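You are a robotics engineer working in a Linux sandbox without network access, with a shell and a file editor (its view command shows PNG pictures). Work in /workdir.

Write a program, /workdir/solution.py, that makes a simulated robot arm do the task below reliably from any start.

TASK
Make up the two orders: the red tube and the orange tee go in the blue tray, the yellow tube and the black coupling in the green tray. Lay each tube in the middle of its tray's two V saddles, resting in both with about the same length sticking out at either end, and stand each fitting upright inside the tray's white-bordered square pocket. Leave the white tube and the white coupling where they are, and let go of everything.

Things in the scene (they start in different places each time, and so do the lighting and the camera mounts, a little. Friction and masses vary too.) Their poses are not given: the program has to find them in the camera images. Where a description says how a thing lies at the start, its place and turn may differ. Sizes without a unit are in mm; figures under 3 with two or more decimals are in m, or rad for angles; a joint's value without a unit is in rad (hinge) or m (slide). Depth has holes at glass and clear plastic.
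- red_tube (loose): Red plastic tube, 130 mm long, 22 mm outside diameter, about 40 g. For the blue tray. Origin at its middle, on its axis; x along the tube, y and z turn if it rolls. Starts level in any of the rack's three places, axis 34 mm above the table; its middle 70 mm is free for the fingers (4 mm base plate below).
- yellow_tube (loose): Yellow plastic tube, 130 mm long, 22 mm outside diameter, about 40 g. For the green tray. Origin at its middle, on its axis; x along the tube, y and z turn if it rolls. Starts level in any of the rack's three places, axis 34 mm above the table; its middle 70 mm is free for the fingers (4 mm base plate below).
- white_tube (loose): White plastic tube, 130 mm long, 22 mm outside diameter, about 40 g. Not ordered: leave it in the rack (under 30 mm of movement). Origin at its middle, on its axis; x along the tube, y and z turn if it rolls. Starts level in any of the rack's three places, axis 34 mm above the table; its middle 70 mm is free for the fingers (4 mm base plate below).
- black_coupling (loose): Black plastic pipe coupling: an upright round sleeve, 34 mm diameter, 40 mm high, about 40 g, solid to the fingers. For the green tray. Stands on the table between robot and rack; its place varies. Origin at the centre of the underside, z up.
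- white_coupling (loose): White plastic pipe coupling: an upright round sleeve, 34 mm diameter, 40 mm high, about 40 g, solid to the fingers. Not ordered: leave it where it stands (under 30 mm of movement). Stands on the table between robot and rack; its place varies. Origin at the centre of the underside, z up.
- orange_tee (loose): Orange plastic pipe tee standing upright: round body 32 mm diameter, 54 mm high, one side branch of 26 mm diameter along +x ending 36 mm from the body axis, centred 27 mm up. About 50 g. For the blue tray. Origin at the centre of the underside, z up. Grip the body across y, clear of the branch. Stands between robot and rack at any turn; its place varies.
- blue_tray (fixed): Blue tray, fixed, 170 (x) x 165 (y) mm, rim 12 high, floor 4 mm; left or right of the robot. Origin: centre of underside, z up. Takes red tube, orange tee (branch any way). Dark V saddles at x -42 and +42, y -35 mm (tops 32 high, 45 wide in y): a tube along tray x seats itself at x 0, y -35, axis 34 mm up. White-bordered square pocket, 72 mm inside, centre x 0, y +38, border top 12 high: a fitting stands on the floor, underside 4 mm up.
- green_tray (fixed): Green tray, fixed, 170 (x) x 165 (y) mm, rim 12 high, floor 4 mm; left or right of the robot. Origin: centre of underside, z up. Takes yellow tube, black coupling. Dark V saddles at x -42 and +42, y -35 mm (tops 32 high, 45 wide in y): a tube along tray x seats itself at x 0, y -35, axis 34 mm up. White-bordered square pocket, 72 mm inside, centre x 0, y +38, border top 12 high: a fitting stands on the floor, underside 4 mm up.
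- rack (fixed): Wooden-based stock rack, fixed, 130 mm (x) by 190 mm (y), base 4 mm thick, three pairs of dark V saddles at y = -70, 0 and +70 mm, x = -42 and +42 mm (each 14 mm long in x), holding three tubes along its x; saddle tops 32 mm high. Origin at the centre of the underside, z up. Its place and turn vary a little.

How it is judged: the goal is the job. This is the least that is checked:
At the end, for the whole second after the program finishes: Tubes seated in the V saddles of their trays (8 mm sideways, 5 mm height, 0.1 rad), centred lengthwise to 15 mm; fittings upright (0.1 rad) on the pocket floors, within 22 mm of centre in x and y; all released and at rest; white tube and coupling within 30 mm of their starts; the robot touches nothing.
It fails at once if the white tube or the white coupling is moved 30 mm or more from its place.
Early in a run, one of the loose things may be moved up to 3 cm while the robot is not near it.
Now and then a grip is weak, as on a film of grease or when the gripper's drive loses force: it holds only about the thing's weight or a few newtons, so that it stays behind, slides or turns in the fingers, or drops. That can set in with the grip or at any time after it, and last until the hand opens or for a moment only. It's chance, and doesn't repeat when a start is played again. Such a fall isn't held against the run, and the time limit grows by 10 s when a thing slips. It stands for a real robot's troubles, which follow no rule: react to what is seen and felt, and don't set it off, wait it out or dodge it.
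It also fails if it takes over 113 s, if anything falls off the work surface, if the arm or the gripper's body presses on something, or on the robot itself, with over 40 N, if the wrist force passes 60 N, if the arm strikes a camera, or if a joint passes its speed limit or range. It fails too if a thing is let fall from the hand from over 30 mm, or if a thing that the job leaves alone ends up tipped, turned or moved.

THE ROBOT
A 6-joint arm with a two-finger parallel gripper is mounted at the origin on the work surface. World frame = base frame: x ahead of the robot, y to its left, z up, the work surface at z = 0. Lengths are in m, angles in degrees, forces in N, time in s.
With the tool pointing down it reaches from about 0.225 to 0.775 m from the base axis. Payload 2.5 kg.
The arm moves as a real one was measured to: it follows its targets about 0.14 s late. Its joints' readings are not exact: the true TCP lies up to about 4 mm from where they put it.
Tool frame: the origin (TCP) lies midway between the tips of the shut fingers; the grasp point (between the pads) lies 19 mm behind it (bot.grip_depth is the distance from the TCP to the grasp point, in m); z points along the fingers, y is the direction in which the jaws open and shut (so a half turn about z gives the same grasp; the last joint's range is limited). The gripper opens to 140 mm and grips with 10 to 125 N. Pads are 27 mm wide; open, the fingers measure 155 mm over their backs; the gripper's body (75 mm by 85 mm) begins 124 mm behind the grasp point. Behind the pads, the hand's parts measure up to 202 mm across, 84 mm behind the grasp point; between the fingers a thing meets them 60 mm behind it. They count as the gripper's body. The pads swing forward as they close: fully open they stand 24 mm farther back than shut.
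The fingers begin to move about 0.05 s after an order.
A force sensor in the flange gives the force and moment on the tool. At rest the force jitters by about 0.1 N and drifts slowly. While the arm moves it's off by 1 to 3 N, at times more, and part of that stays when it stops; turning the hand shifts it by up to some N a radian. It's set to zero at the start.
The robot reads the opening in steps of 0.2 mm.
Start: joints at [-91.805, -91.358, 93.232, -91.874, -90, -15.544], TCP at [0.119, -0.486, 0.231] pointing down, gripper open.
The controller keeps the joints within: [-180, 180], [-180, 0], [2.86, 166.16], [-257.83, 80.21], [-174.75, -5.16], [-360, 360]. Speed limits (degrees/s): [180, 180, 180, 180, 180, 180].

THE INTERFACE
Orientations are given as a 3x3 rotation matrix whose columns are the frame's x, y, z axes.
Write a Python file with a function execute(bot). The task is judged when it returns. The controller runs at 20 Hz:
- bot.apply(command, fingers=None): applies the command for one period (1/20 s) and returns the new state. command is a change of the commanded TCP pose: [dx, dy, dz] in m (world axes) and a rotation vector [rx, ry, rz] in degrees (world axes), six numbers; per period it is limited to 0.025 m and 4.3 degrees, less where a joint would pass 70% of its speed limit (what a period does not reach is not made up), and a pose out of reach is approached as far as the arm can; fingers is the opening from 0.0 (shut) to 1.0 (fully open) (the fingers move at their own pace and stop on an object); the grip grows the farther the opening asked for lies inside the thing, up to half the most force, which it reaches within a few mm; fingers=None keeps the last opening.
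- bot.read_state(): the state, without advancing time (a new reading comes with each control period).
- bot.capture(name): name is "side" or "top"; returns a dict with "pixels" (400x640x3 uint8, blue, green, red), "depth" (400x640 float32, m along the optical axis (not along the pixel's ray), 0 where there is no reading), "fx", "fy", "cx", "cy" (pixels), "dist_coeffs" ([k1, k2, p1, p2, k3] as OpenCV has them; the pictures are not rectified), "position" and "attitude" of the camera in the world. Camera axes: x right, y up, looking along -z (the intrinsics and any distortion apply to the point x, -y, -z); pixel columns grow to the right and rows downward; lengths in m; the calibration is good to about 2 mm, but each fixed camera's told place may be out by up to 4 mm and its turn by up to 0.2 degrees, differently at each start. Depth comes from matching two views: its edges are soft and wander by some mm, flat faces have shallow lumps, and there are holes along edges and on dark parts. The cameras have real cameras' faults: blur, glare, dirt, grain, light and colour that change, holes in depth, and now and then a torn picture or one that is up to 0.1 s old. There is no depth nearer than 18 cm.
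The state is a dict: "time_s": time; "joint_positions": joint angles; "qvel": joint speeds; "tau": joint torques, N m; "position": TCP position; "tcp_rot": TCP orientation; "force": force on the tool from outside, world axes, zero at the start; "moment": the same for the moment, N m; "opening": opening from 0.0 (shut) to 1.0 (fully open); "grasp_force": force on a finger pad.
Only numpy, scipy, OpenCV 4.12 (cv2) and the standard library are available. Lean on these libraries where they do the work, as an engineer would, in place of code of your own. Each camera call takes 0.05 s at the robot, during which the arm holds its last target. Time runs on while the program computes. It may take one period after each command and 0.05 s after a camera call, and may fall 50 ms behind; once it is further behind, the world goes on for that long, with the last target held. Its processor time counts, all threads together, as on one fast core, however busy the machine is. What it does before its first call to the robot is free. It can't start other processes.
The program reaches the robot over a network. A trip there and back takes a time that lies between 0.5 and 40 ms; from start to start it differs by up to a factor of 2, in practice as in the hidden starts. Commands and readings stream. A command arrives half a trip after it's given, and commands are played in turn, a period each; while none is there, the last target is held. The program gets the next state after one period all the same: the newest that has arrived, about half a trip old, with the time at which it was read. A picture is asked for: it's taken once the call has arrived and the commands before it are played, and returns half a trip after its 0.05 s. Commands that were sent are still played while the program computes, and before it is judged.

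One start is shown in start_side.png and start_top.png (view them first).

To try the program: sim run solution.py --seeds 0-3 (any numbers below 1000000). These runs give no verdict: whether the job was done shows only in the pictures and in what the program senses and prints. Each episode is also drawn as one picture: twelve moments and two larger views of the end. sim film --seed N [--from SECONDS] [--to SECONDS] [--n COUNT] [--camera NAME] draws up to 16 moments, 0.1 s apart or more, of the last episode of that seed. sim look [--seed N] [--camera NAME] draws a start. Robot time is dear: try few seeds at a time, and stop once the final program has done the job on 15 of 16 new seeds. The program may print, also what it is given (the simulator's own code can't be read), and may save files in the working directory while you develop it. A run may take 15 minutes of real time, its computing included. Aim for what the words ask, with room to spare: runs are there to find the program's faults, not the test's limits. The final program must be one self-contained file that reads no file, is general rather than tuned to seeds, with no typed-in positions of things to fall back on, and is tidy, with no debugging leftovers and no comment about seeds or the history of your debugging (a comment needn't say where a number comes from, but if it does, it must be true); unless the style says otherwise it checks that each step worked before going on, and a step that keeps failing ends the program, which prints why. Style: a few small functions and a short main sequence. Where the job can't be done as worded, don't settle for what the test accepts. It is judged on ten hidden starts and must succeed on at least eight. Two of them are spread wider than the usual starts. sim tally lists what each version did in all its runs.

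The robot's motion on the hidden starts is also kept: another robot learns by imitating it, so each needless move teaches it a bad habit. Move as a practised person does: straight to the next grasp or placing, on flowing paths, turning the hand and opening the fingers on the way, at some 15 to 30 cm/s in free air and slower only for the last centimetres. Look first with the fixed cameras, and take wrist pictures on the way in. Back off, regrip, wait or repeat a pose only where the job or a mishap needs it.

View /workdir/start_side.png

View /workdir/start_top.png

```bash
cd /workdir; ls -la; sim --help; sim run --help; sim film --help; sim look --help; nproc; python3 -c "import numpy,scipy,cv2;print(numpy.__version__,scipy.__version__,cv2.__version__)"; python3 -c "import matplotlib"
```

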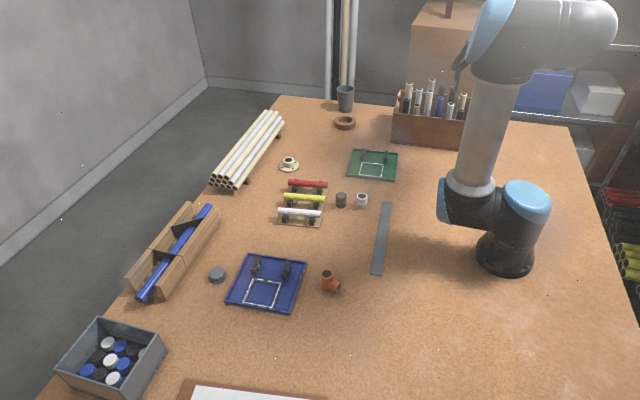

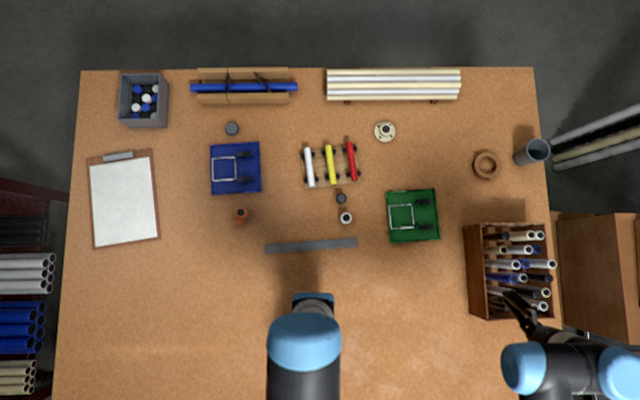

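```text
total 748
drwxr-xr-x  3 agent agent   4096 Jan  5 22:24 .
drwxr-xr-x 23 root  root    4096 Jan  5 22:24 ..
drwxr-xr-x  2 agent agent   4096 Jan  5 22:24 pics
-rw-r--r--  1 agent agent 348297 Jan  1  1970 start_side.png
-rw-r--r--  1 agent agent 398273 Jan  1  1970 start_top.png
usage: sim [-h] {run,look,film,tally} ...

positional arguments:
  {run,look,film,tally}

options:
  -h, --help            show this help message and exit
usage: sim run [-h] [--seeds SEEDS] [--film] program

positional arguments:
  program

options:
  -h, --help     show this help message and exit
  --seeds SEEDS
  --film
usage: sim film [-h] [--seed SEED] [--from START] [--to STOP] [--n N]
                [--camera CAMERA]

options:
  -h, --help       show this help message and exit
  --seed SEED
  --from START
  --to STOP
  --n N
  --camera CAMERA
usage: sim look [-h] [--seed SEED] [--camera CAMERA]

options:
  -h, --help       show this help message and exit
  --seed SEED
  --camera CAMERA
4
2.3.5 1.16.1 4.12.0
Traceback (most recent call last):
  File "<string>", line 1, in <module>
    import matplotlib
ModuleNotFoundError: No module named 'matplotlib'
```

```bash
cd /workdir; mkdir -p data dev; cat > dev/grab.py <<'E'
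import pickle, os, time, numpy as np
def execute(bot):
    s=bot.read_state()
    fr={n:[] for n in("top","side")}
    for i in range(5):
        for n in fr: fr[n].append(bot.capture(n))
    k=len(os.listdir('/workdir/data'))
    fn='/workdir/data/g_%d.pkl'%time.time_ns()
    pickle.dump((s,fr),open(fn,'wb'))
    print(fn, bot.grip_depth, [a for a in dir(bot) if not a.startswith('_')])
    print(bot.read_state())
    for n in fr: print({k:v for k,v in fr[n][0].items() if k not in('pixels','depth')})
E
time sim run dev/grab.py --seeds 0-1; ls data pics
```

```text
seed 0: ran (2.08 s)
  peaks (forces smoothed over 0.04 s; joint_speed as a share of its limit): {'wrist_N': 0.02, 'joint_speed': 0.0}
  printed:
    /workdir/data/g_1799187917176334543.pkl 0.0188 ['PlanningError', 'apply', 'capture', 'grip_depth', 'read_state']
    {'time_s': 0.775, 'joint_positions': array([-91.80502751, -91.35812043,  93.23169242, -91.87378245,
           -90.00021046, -15.54480335]), 'qvel': array([ 0.01823576, -0.04596198, -0.02236029,  0.08977066, -0.02737811,
            0.03455857]), 'tau': array([ 2.69634722e-03, -2.26663157e+01, -2.37063130e+01, -2.58177219e+00,
           -2.93093686e-03, -1.79466989e-02]), 'position': array([ 0.11875885, -0.48570031,  0.23119886]), 'tcp_rot': array([[ 2.37512557e-01, -9.71384468e-01, -3.78708277e-06],
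           [-9.71384468e-01, -2.37512557e-01, -3.55568215e-06],
           [ 2.55445470e-06,  4.52323254e-06, -1.00000000e+00]]), 'force': array([-0.08447741, -0.1030969 , -0.15360087]), 'moment': array([ 0.00348949,  0.0031754 , -0.00091329]), 'grasp_force': 0.0, 'opening': 1.0004499999999998}
    {'fx': 366.18, 'fy': 366.23, 'cx': 321.49, 'cy': 195.12, 'dist_coeffs': array([-0.03299,  0.0374 ,  0.00034, -0.00014, -0.01302]), 'position': array([ 0.33003395, -0.03694076,  1.17976743]), 'attitude': array([[-0.00589346,  0.98778707, -0.15569831],
           [-0.99998068, -0.00551397,  0.00286913],
           [ 0.00197557,  0.15571221,  0.98780049]])}
    {'fx': 392.7, 'fy': 392.06, 'cx': 324.58, 'cy': 202.39, 'dist_coeffs': array([-5.397e-02,  6.045e-02, -7.000e-05,  4.300e-04, -1.970e-02]), 'position': array([0.24798224, 0.78623793, 0.80032338]), 'attitude': array([[-0.94937359,  0.2153954 , -0.22868015],
           [-0.31383805, -0.61789379,  0.72091119],
           [ 0.01398091,  0.75618257,  0.65421132]])}
seed 1: ran (1.97 s)
  peaks (forces smoothed over 0.04 s; joint_speed as a share of its limit): {'wrist_N': 0.02, 'joint_speed': 0.0}
  printed:
    /workdir/data/g_1799187917588083247.pkl 0.0188 ['PlanningError', 'apply', 'capture', 'grip_depth', 'read_state']
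    {'time_s': 0.6667, 'joint_positions': array([-91.80502751, -91.35812043,  93.23169242, -91.87378245,
           -90.00021046, -15.5441158 ]), 'qvel': array([-0.02499459,  0.04385656,  0.04720761, -0.09754283,  0.02506423,
            0.00112319]), 'tau': array([-2.57437246e-02, -2.26722407e+01, -2.36879840e+01, -2.62186026e+00,
           -4.00563171e-03,  5.61260171e-03]), 'position': array([ 0.11875885, -0.48570031,  0.23119886]), 'tcp_rot': array([[ 2.37500900e-01, -9.71387318e-01, -3.78708277e-06],
           [-9.71387318e-01, -2.37500900e-01, -3.55568215e-06],
           [ 2.55450898e-06,  4.52320189e-06, -1.00000000e+00]]), 'force': array([-0.24483734,  0.15242273,  0.05839702]), 'moment': array([-0.00011575, -0.00123829, -0.0004354 ]), 'grasp_force': 0.0, 'opening': 1.0004499999999998}
    {'fx': 366.18, 'fy': 366.23, 'cx': 321.49, 'cy': 195.12, 'dist_coeffs': array([-0.03299,  0.0374 ,  0.00034, -0.00014, -0.01302]), 'position': array([ 0.31500148, -0.02712318,  1.20241481]), 'attitude': array([[-1.99944101e-02,  9.86233547e-01, -1.64145102e-01],
           [-9.99796314e-01, -2.01743377e-02,  5.71012007e-04],
           [-2.74836752e-03,  1.64123085e-01,  9.86436039e-01]])}
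    {'fx': 392.7, 'fy': 392.06, 'cx': 324.58, 'cy': 202.39, 'dist_coeffs': array([-5.397e-02,  6.045e-02, -7.000e-05,  4.300e-04, -1.970e-02]), 'position': array([0.24749314, 0.80077474, 0.81450138]), 'attitude': array([[-0.95859907,  0.17551304, -0.2242387 ],
           [-0.2842432 , -0.63715357,  0.7164085 ],
           [-0.01713546,  0.75048685,  0.6606632 ]])}
2 run
data:
g_1799187917176334543.pkl
g_1799187917588083247.pkl

pics:

real	0m5.944s
user	0m0.019s
sys	0m0.004s
```

```bash
cd /workdir; sed -i '/print(bot.read_state/d;/for n in fr: print/d' dev/grab.py; sim run dev/grab.py --seeds 2-23 | grep -c ran; cd data; i=0; for f in $(ls g_*|sort); do mv $f s$i.pkl; i=$((i+1)); done; cd ..
cat > dev/mont.py <<'E'
import pickle,cv2,numpy as np
ims=[]
for i in range(24):
    s,fr=pickle.load(open(f'data/s{i}.pkl','rb'))
    im=fr['top'][0]['pixels'][50:310,150:500].copy()
    cv2.putText(im,str(i),(3,15),0,.5,(255,255,255))
    ims.append(im)
for k in range(2):
    cv2.imwrite(f'pics/m{k}.png',cv2.resize(np.vstack([np.hstack(ims[k*12+r*4:k*12+r*4+4]) for r in range(3)]),None,fx=1.35,fy=1.35,interpolation=cv2.INTER_CUBIC))
E
python3 dev/mont.py; ls pics
```

View /workdir/pics/m0.png

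View /workdir/pics/m1.png

```text
22
m0.png
m1.png
```

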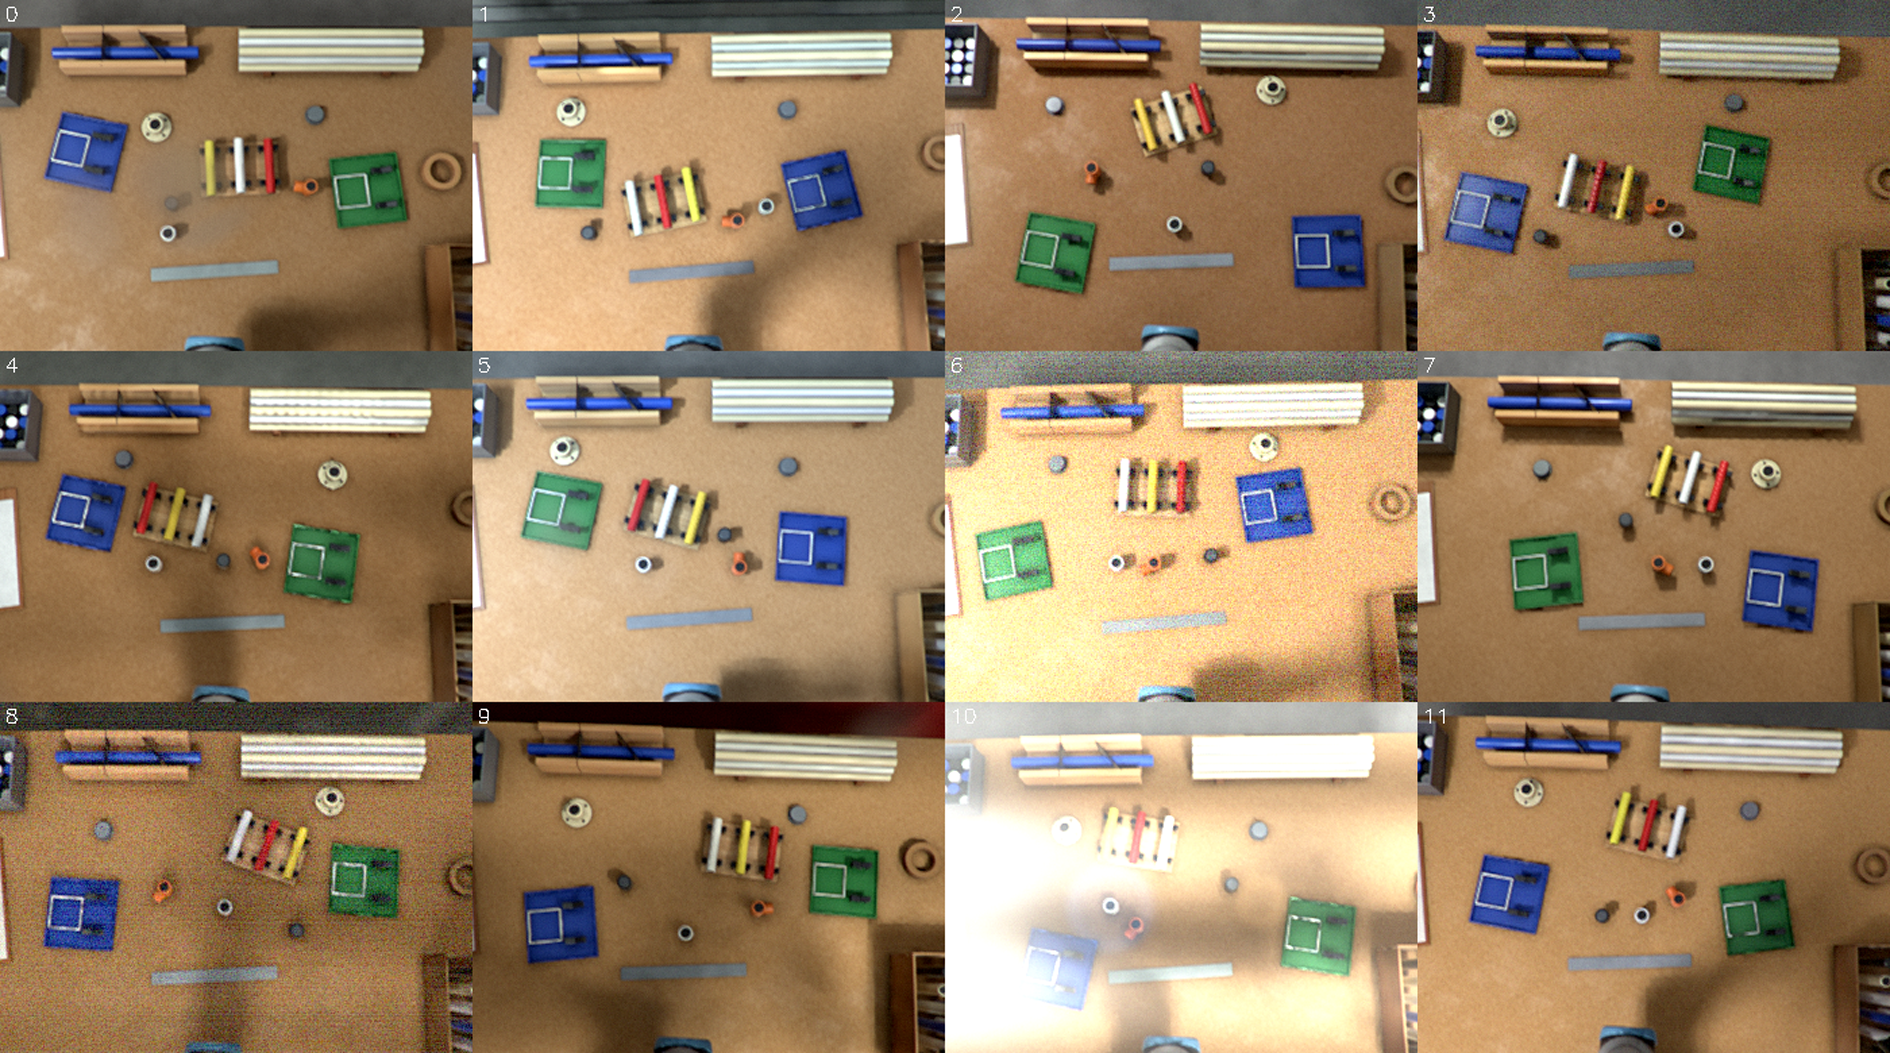

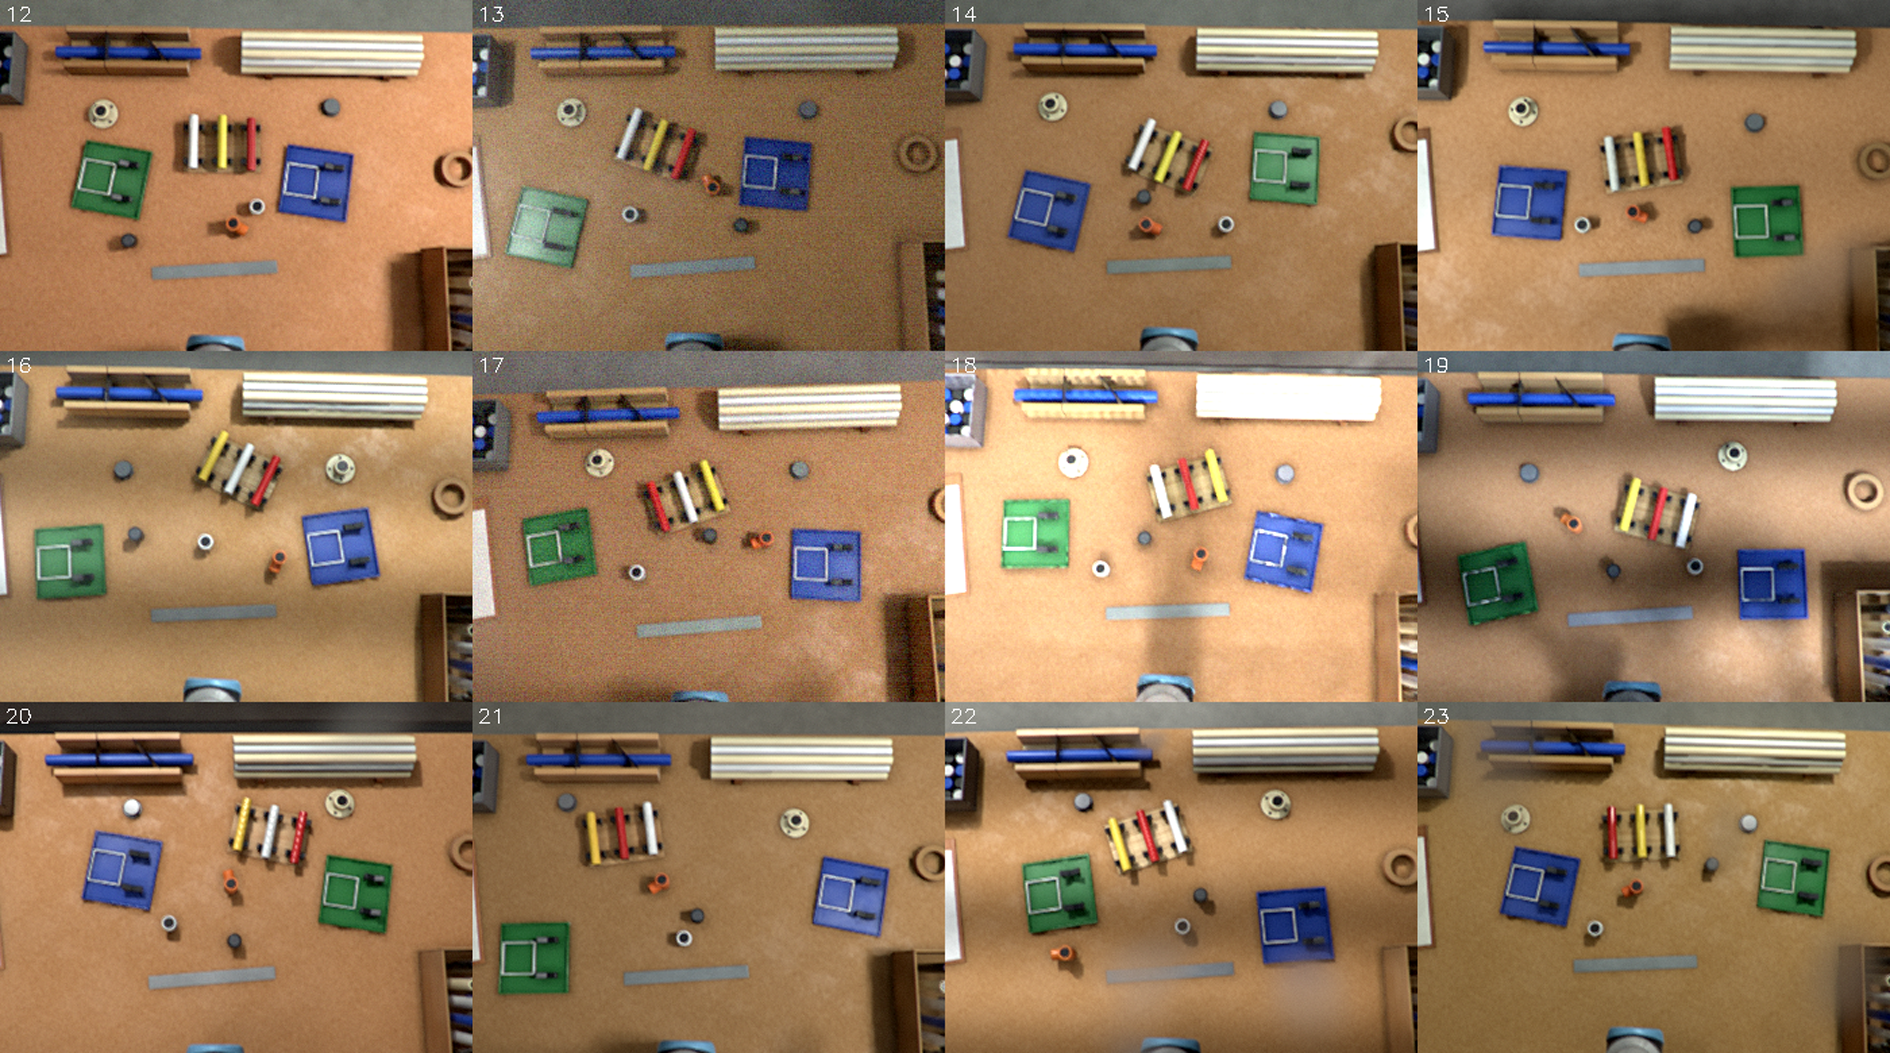

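```bash
cd /workdir; cat > dev/mont2.py <<'E'
import pickle,cv2,numpy as np
def cloud(f,d=None):
    K=np.array([[f['fx'],0,f['cx']],[0,f['fy'],f['cy']],[0,0,1]])
    u,v=np.meshgrid(np.arange(640.),np.arange(400.))
    n=cv2.undistortPoints(np.dstack([u,v]).reshape(-1,1,2),K,f['dist_coeffs']).reshape(400,640,2)
    r=np.dstack([n[...,0],-n[...,1],-np.ones((400,640))])@f['attitude'].T
    d=f['depth'] if d is None else d
    return f['position']+r*d[...,None]
if __name__=='__main__':
  ims=[]
  for i in range(24):
    s,fr=pickle.load(open(f'data/s{i}.pkl','rb'))
    im=fr['side'][0]['pixels'][120:350,170:470].copy()
    cv2.putText(im,str(i),(3,15),0,.5,(255,255,255))
    ims.append(im)
  cv2.imwrite(f'pics/m0.png',np.vstack([np.hstack(ims[r*6:r*6+6]) for r in range(4)]))
  rows=[]
  for i in (0,6,10):
    s,fr=pickle.load(open(f'data/s{i}.pkl','rb'))
    row=[]
    for n,sl in(('top',np.s_[100:280,180:460]),('side',np.s_[140:320,180:460])):
        f=fr[n][0];z=cloud(f)[...,2]
        c=cv2.applyColorMap(np.clip((z+.01)/.07*255,0,255).astype('u1'),cv2.COLORMAP_TURBO);c[f['depth']==0]=0
        row+=[f['pixels'][sl],c[sl]]
        zz=z[sl];m=abs(zz)<.015
        z2=cloud(fr[n][3])[...,2][sl]; m&=abs(z2)<.015
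        print(i,n,np.median(zz[m]),zz[m].std(),(zz-z2)[m].std()/1.41)
    rows.append(np.hstack(row))
  cv2.imwrite('pics/m1.png',cv2.resize(np.vstack(rows),None,fx=1.75,fy=1.75,interpolation=cv2.INTER_NEAREST))
E
python3 dev/mont2.py
```

View /workdir/pics/m0.png

View /workdir/pics/m1.png

```text
0 top -0.00038662575175318903 0.004036449198174962 0.0033796697980078274
0 side -0.0016861497966764172 0.00381250134820068 0.002762865982004437
6 top -0.0009101883621200901 0.004116000704595122 0.0035374666985582273
6 side -0.006333636557293132 0.00415154388618816 0.002802458670410898
10 top 0.0021744898224622666 0.004068306272038977 0.0035310914339135237
10 side -0.0008249535445302714 0.003831167933527111 0.002883906825963436
```

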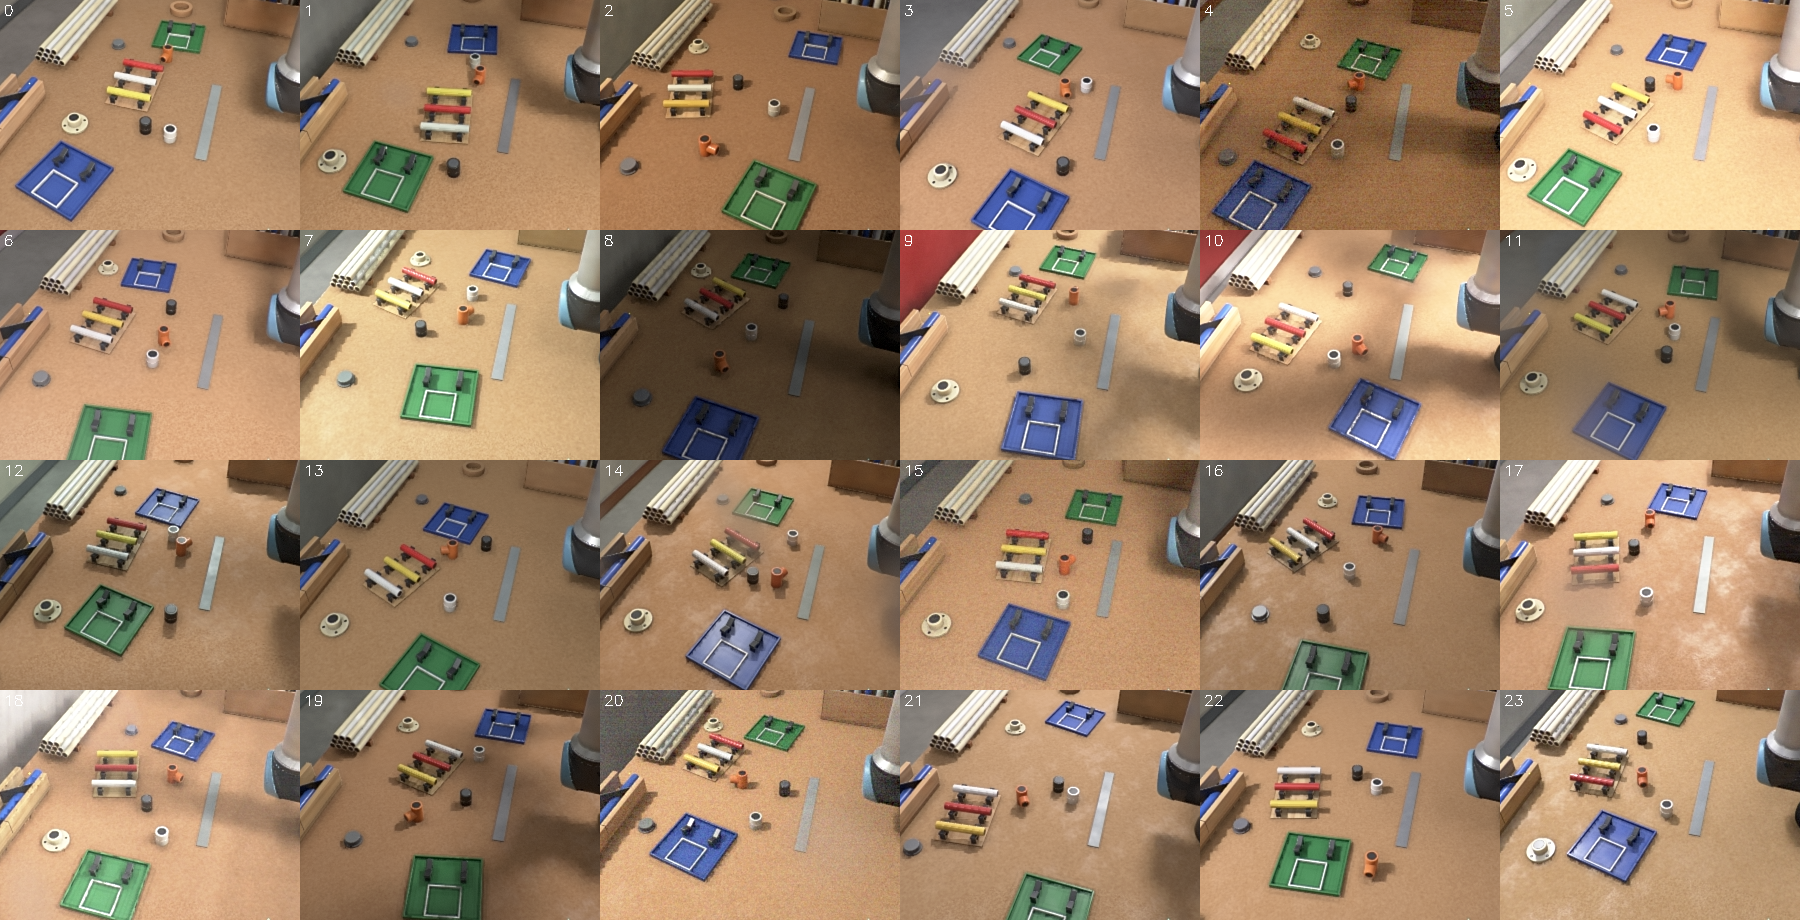

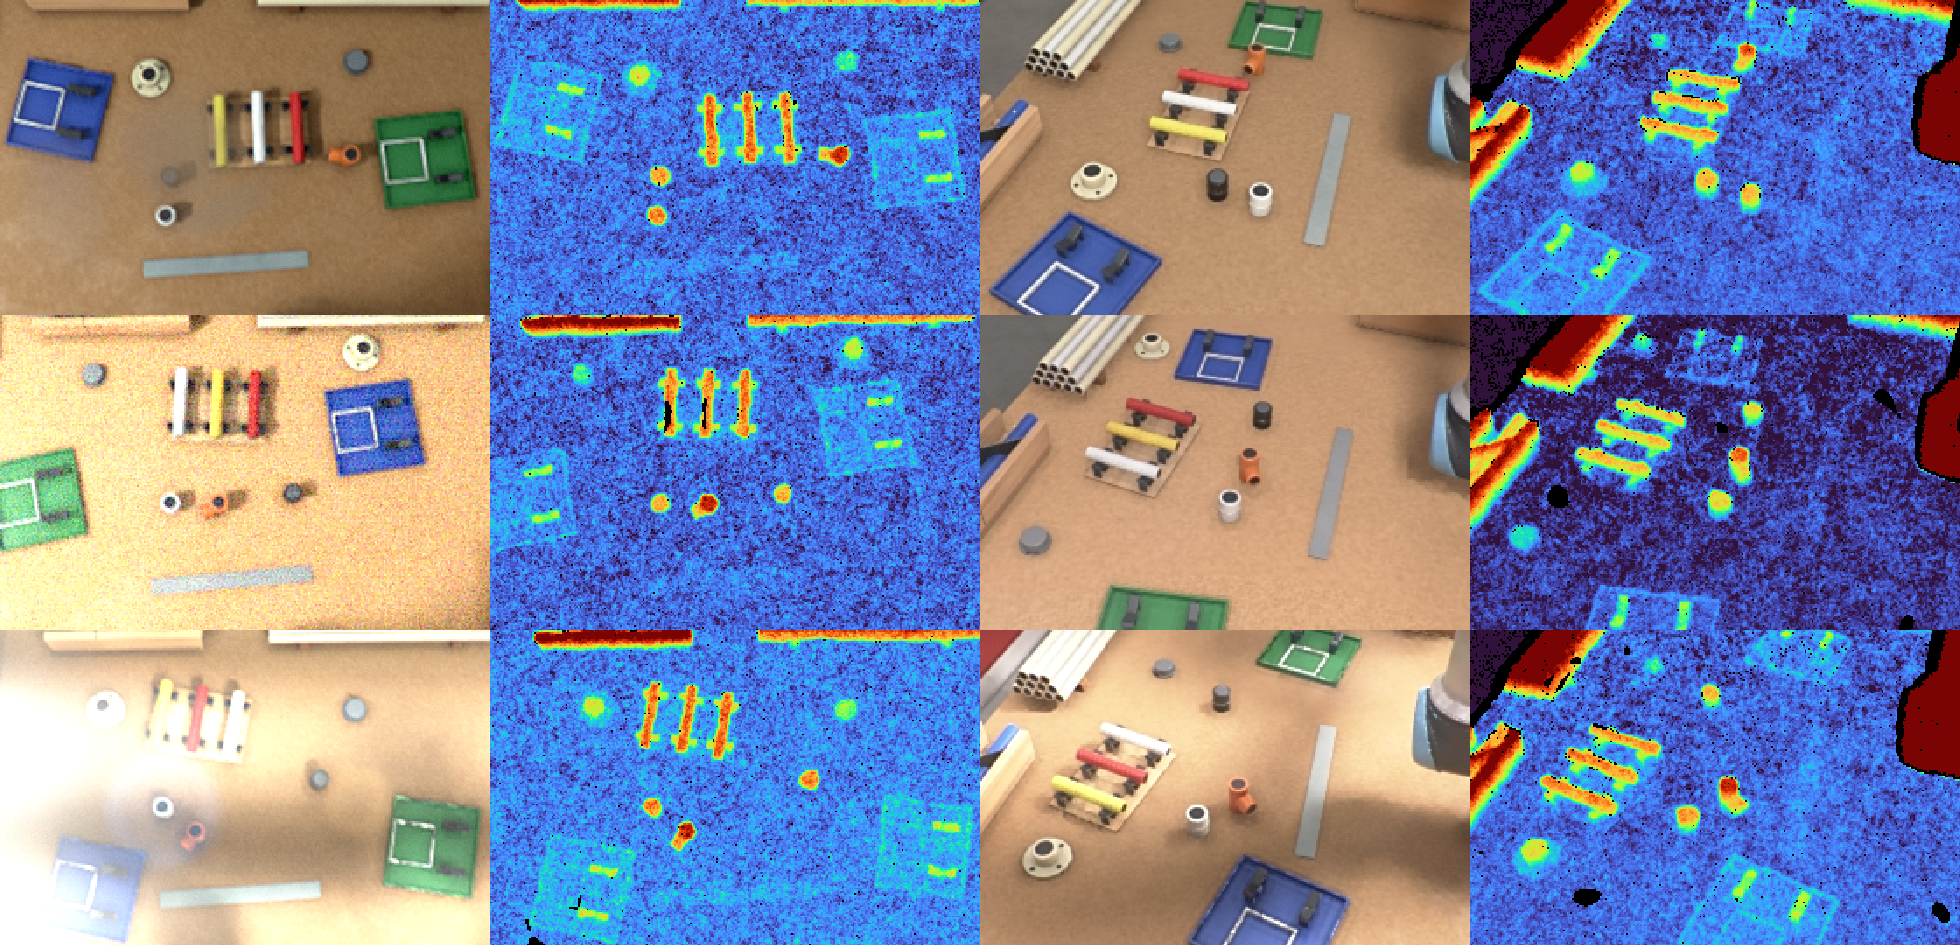

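```bash
cd /workdir; cat > dev/st.py <<'E'
import pickle,cv2,numpy as np
from mont2 import cloud
np.set_printoptions(precision=2,suppress=True)
maps=[]
for i in range(24):
    s,fr=pickle.load(open(f'data/s{i}.pkl','rb'))
    out=[];H=np.full((250,375),-.01)
    for n in('top','side'):
        D=np.array([f['depth'] for f in fr[n]]);cnt=(D>0).sum(0);d=D.sum(0)/np.maximum(cnt,1)
        P=cloud(fr[n][0],d)
        P1=cloud(fr[n][0],np.ones_like(d));o=fr[n][0]['position'];G=o+(P1-o)*(-o[2]/(P1-o)[...,2:])
        roi=(G[...,0]>.3)&(G[...,0]<.78)&(abs(G[...,1])<.42)
        m=roi&(abs(P[...,2])<.015)
        for it in range(3):
            A=np.c_[np.ones(m.sum()),P[m][:,:2]-[.55,0]];c=np.linalg.lstsq(A,P[m][:,2],rcond=None)[0]
            z=P[...,2]-c[0]-(P[...,:2]-[.55,0])@c[1:];m=roi&(abs(z)<.005)
        out+=[n,c*1000,round(z[m].std()*1000,1),(D[:,roi]==0).sum(1),(cnt[roi]==0).sum()]
        ij=np.floor((P[...,:2]-[0,-.75])/.004).astype(int);k=(cnt>0)&(ij[...,0]>=0)&(ij[...,0]<250)&(ij[...,1]>=0)&(ij[...,1]<375)
        np.maximum.at(H,(ij[k][:,0],ij[k][:,1]),z[k])
    print(i,*out)
    maps.append(H[::-1,::-1])
col=lambda z,r:cv2.applyColorMap(np.clip((z+.01)/r*255,0,255).astype('u1'),cv2.COLORMAP_TURBO)
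cv2.imwrite('pics/m1.png',cv2.resize(np.vstack([np.hstack([col(maps[14],.07),col(maps[17],.07)]),np.hstack([col(maps[2],.07),col(maps[2],.26)])]),None,fx=2.5,fy=2.5,interpolation=0))
print([round(m[::-1,::-1][55:110,10:90].max(),3) for m in maps])
E
python3 dev/st.py
```

View /workdir/pics/m1.png

```text
0 top [-0.52  0.94  1.8 ] 2.0 [170 173 199 175 257] 0 side [-2.15 -2.28  2.08] 1.9 [396 843 496 379 409] 1
1 top [ 1.04 -2.41  4.24] 2.0 [178 188 151 290 158] 0 side [-3.45 -1.2  -0.65] 1.9 [770 477 606 402 414] 2
2 top [ 0.25 -2.92 -2.08] 2.0 [174 201 199 193 244] 0 side [ 2.23 -3.57 -3.51] 1.8 [705 864 554 458 505] 0
3 top [5.19 1.21 1.  ] 2.0 [265 178 175 219 181] 0 side [-4.23  1.99  2.73] 2.0 [662 394 486 717 489] 0
4 top [-3.19 -0.96 -0.43] 2.1 [207 213 257 263 208] 0 side [-3.74  0.75  3.17] 2.0 [641 619 536 785 732] 22
5 top [1.04 0.52 1.11] 2.0 [219 163 191 175 185] 0 side [2.52 1.   2.19] 2.0 [650 761 446 452 522] 1
6 top [-1.03  1.08 -0.5 ] 2.0 [233 203 177 327 169] 0 side [-6.77 -2.2   3.9 ] 1.9 [497 297 978 354 471] 0
7 top [ 0.94 -0.52 -1.66] 2.1 [176 216 222 172 204] 2 side [ 2.96 -1.72 -1.43] 1.9 [383 850 633 446 836] 2
8 top [-0.52 -0.41 -2.85] 2.0 [178 186 242 204 185] 0 side [3.29 1.42 0.21] 1.9 [1001  684  623  984  542] 6
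9 top [-0.17 -1.14  0.63] 2.0 [316 162 176 223 160] 0 side [ 0.04 -3.68 -1.48] 2.0 [318 535 567 366 930] 4
10 top [ 1.97 -4.91 -0.92] 2.0 [165 354 572 574 277] 0 side [-1.1  -4.75  1.55] 1.9 [494 528 628 358 357] 1
11 top [ 0.65 -2.5   2.14] 2.1 [195 150 187 174 204] 0 side [-1.24 -3.08  2.52] 2.0 [563 326 595 771 469] 0
12 top [-1.36  2.55  2.16] 2.1 [177 198 272 188 159] 0 side [ 2.01 -0.33 -0.89] 2.0 [527 597 904 492 650] 5
13 top [1.3  0.92 0.23] 2.1 [167 149 173 186 198] 0 side [ 1.81 -4.93  2.01] 2.1 [545 458 459 460 607] 2
14 top [-2.47 -2.19  1.93] 2.1 [180 279 166 227 178] 0 side [ 0.12 -3.    0.42] 2.0 [924 575 625 676 863] 35
15 top [ 0.08 -3.62  1.73] 2.1 [216 194 216 196 199] 0 side [ 5.27 -0.19 -2.  ] 1.9 [983 376 339 349 740] 0
16 top [ 0.97 -1.83 -1.08] 2.1 [167 154 173 166 232] 0 side [ 0.19 -0.81 -0.33] 2.0 [704 328 691 652 538] 4
17 top [-0.36 -0.45 -2.06] 2.1 [173 159 160 172 187] 0 side [1.27 2.59 0.27] 1.9 [464 530 780 481 879] 8
18 top [-5.08 -0.88  2.25] 2.1 [154 265 186 172 203] 0 side [-4.    0.49  3.54] 2.0 [439 351 346 593 614] 5
19 top [ 1.59 -4.89 -3.14] 2.1 [172 170 150 183 151] 0 side [ 3.96 -2.31 -1.44] 1.9 [726 677 691 710 697] 8
20 top [2.87 3.33 1.87] 2.0 [182 211 172 163 174] 0 side [-3.94  0.31 -0.84] 1.9 [ 461  344  452 1031  287] 3
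21 top [-0.27 -0.95  2.  ] 2.0 [207 152 188 187 179] 0 side [-0.37 -2.32  1.8 ] 1.9 [548 595 704 760 632] 11
22 top [1.59 0.47 0.98] 2.0 [182 238 191 201 248] 0 side [-1.19 -2.47  0.82] 2.0 [656 439 441 995 484] 4
23 top [-2.22  0.71 -0.63] 2.1 [190 246 193 238 232] 0 side [-0.5  -2.19 -0.01] 1.9 [667 599 535 616 454] 25
[np.float64(0.204), np.float64(0.206), np.float64(0.204), np.float64(0.34), np.float64(0.336), np.float64(0.202), np.float64(0.343), np.float64(0.336), np.float64(0.204), np.float64(0.204), np.float64(0.334), np.float64(0.202), np.float64(0.337), np.float64(0.202), np.float64(0.204), np.float64(0.335), np.float64(0.333), np.float64(0.341), np.float64(0.203), np.float64(0.337), np.float64(0.333), np.float64(0.339), np.float64(0.204), np.float64(0.203)]
```

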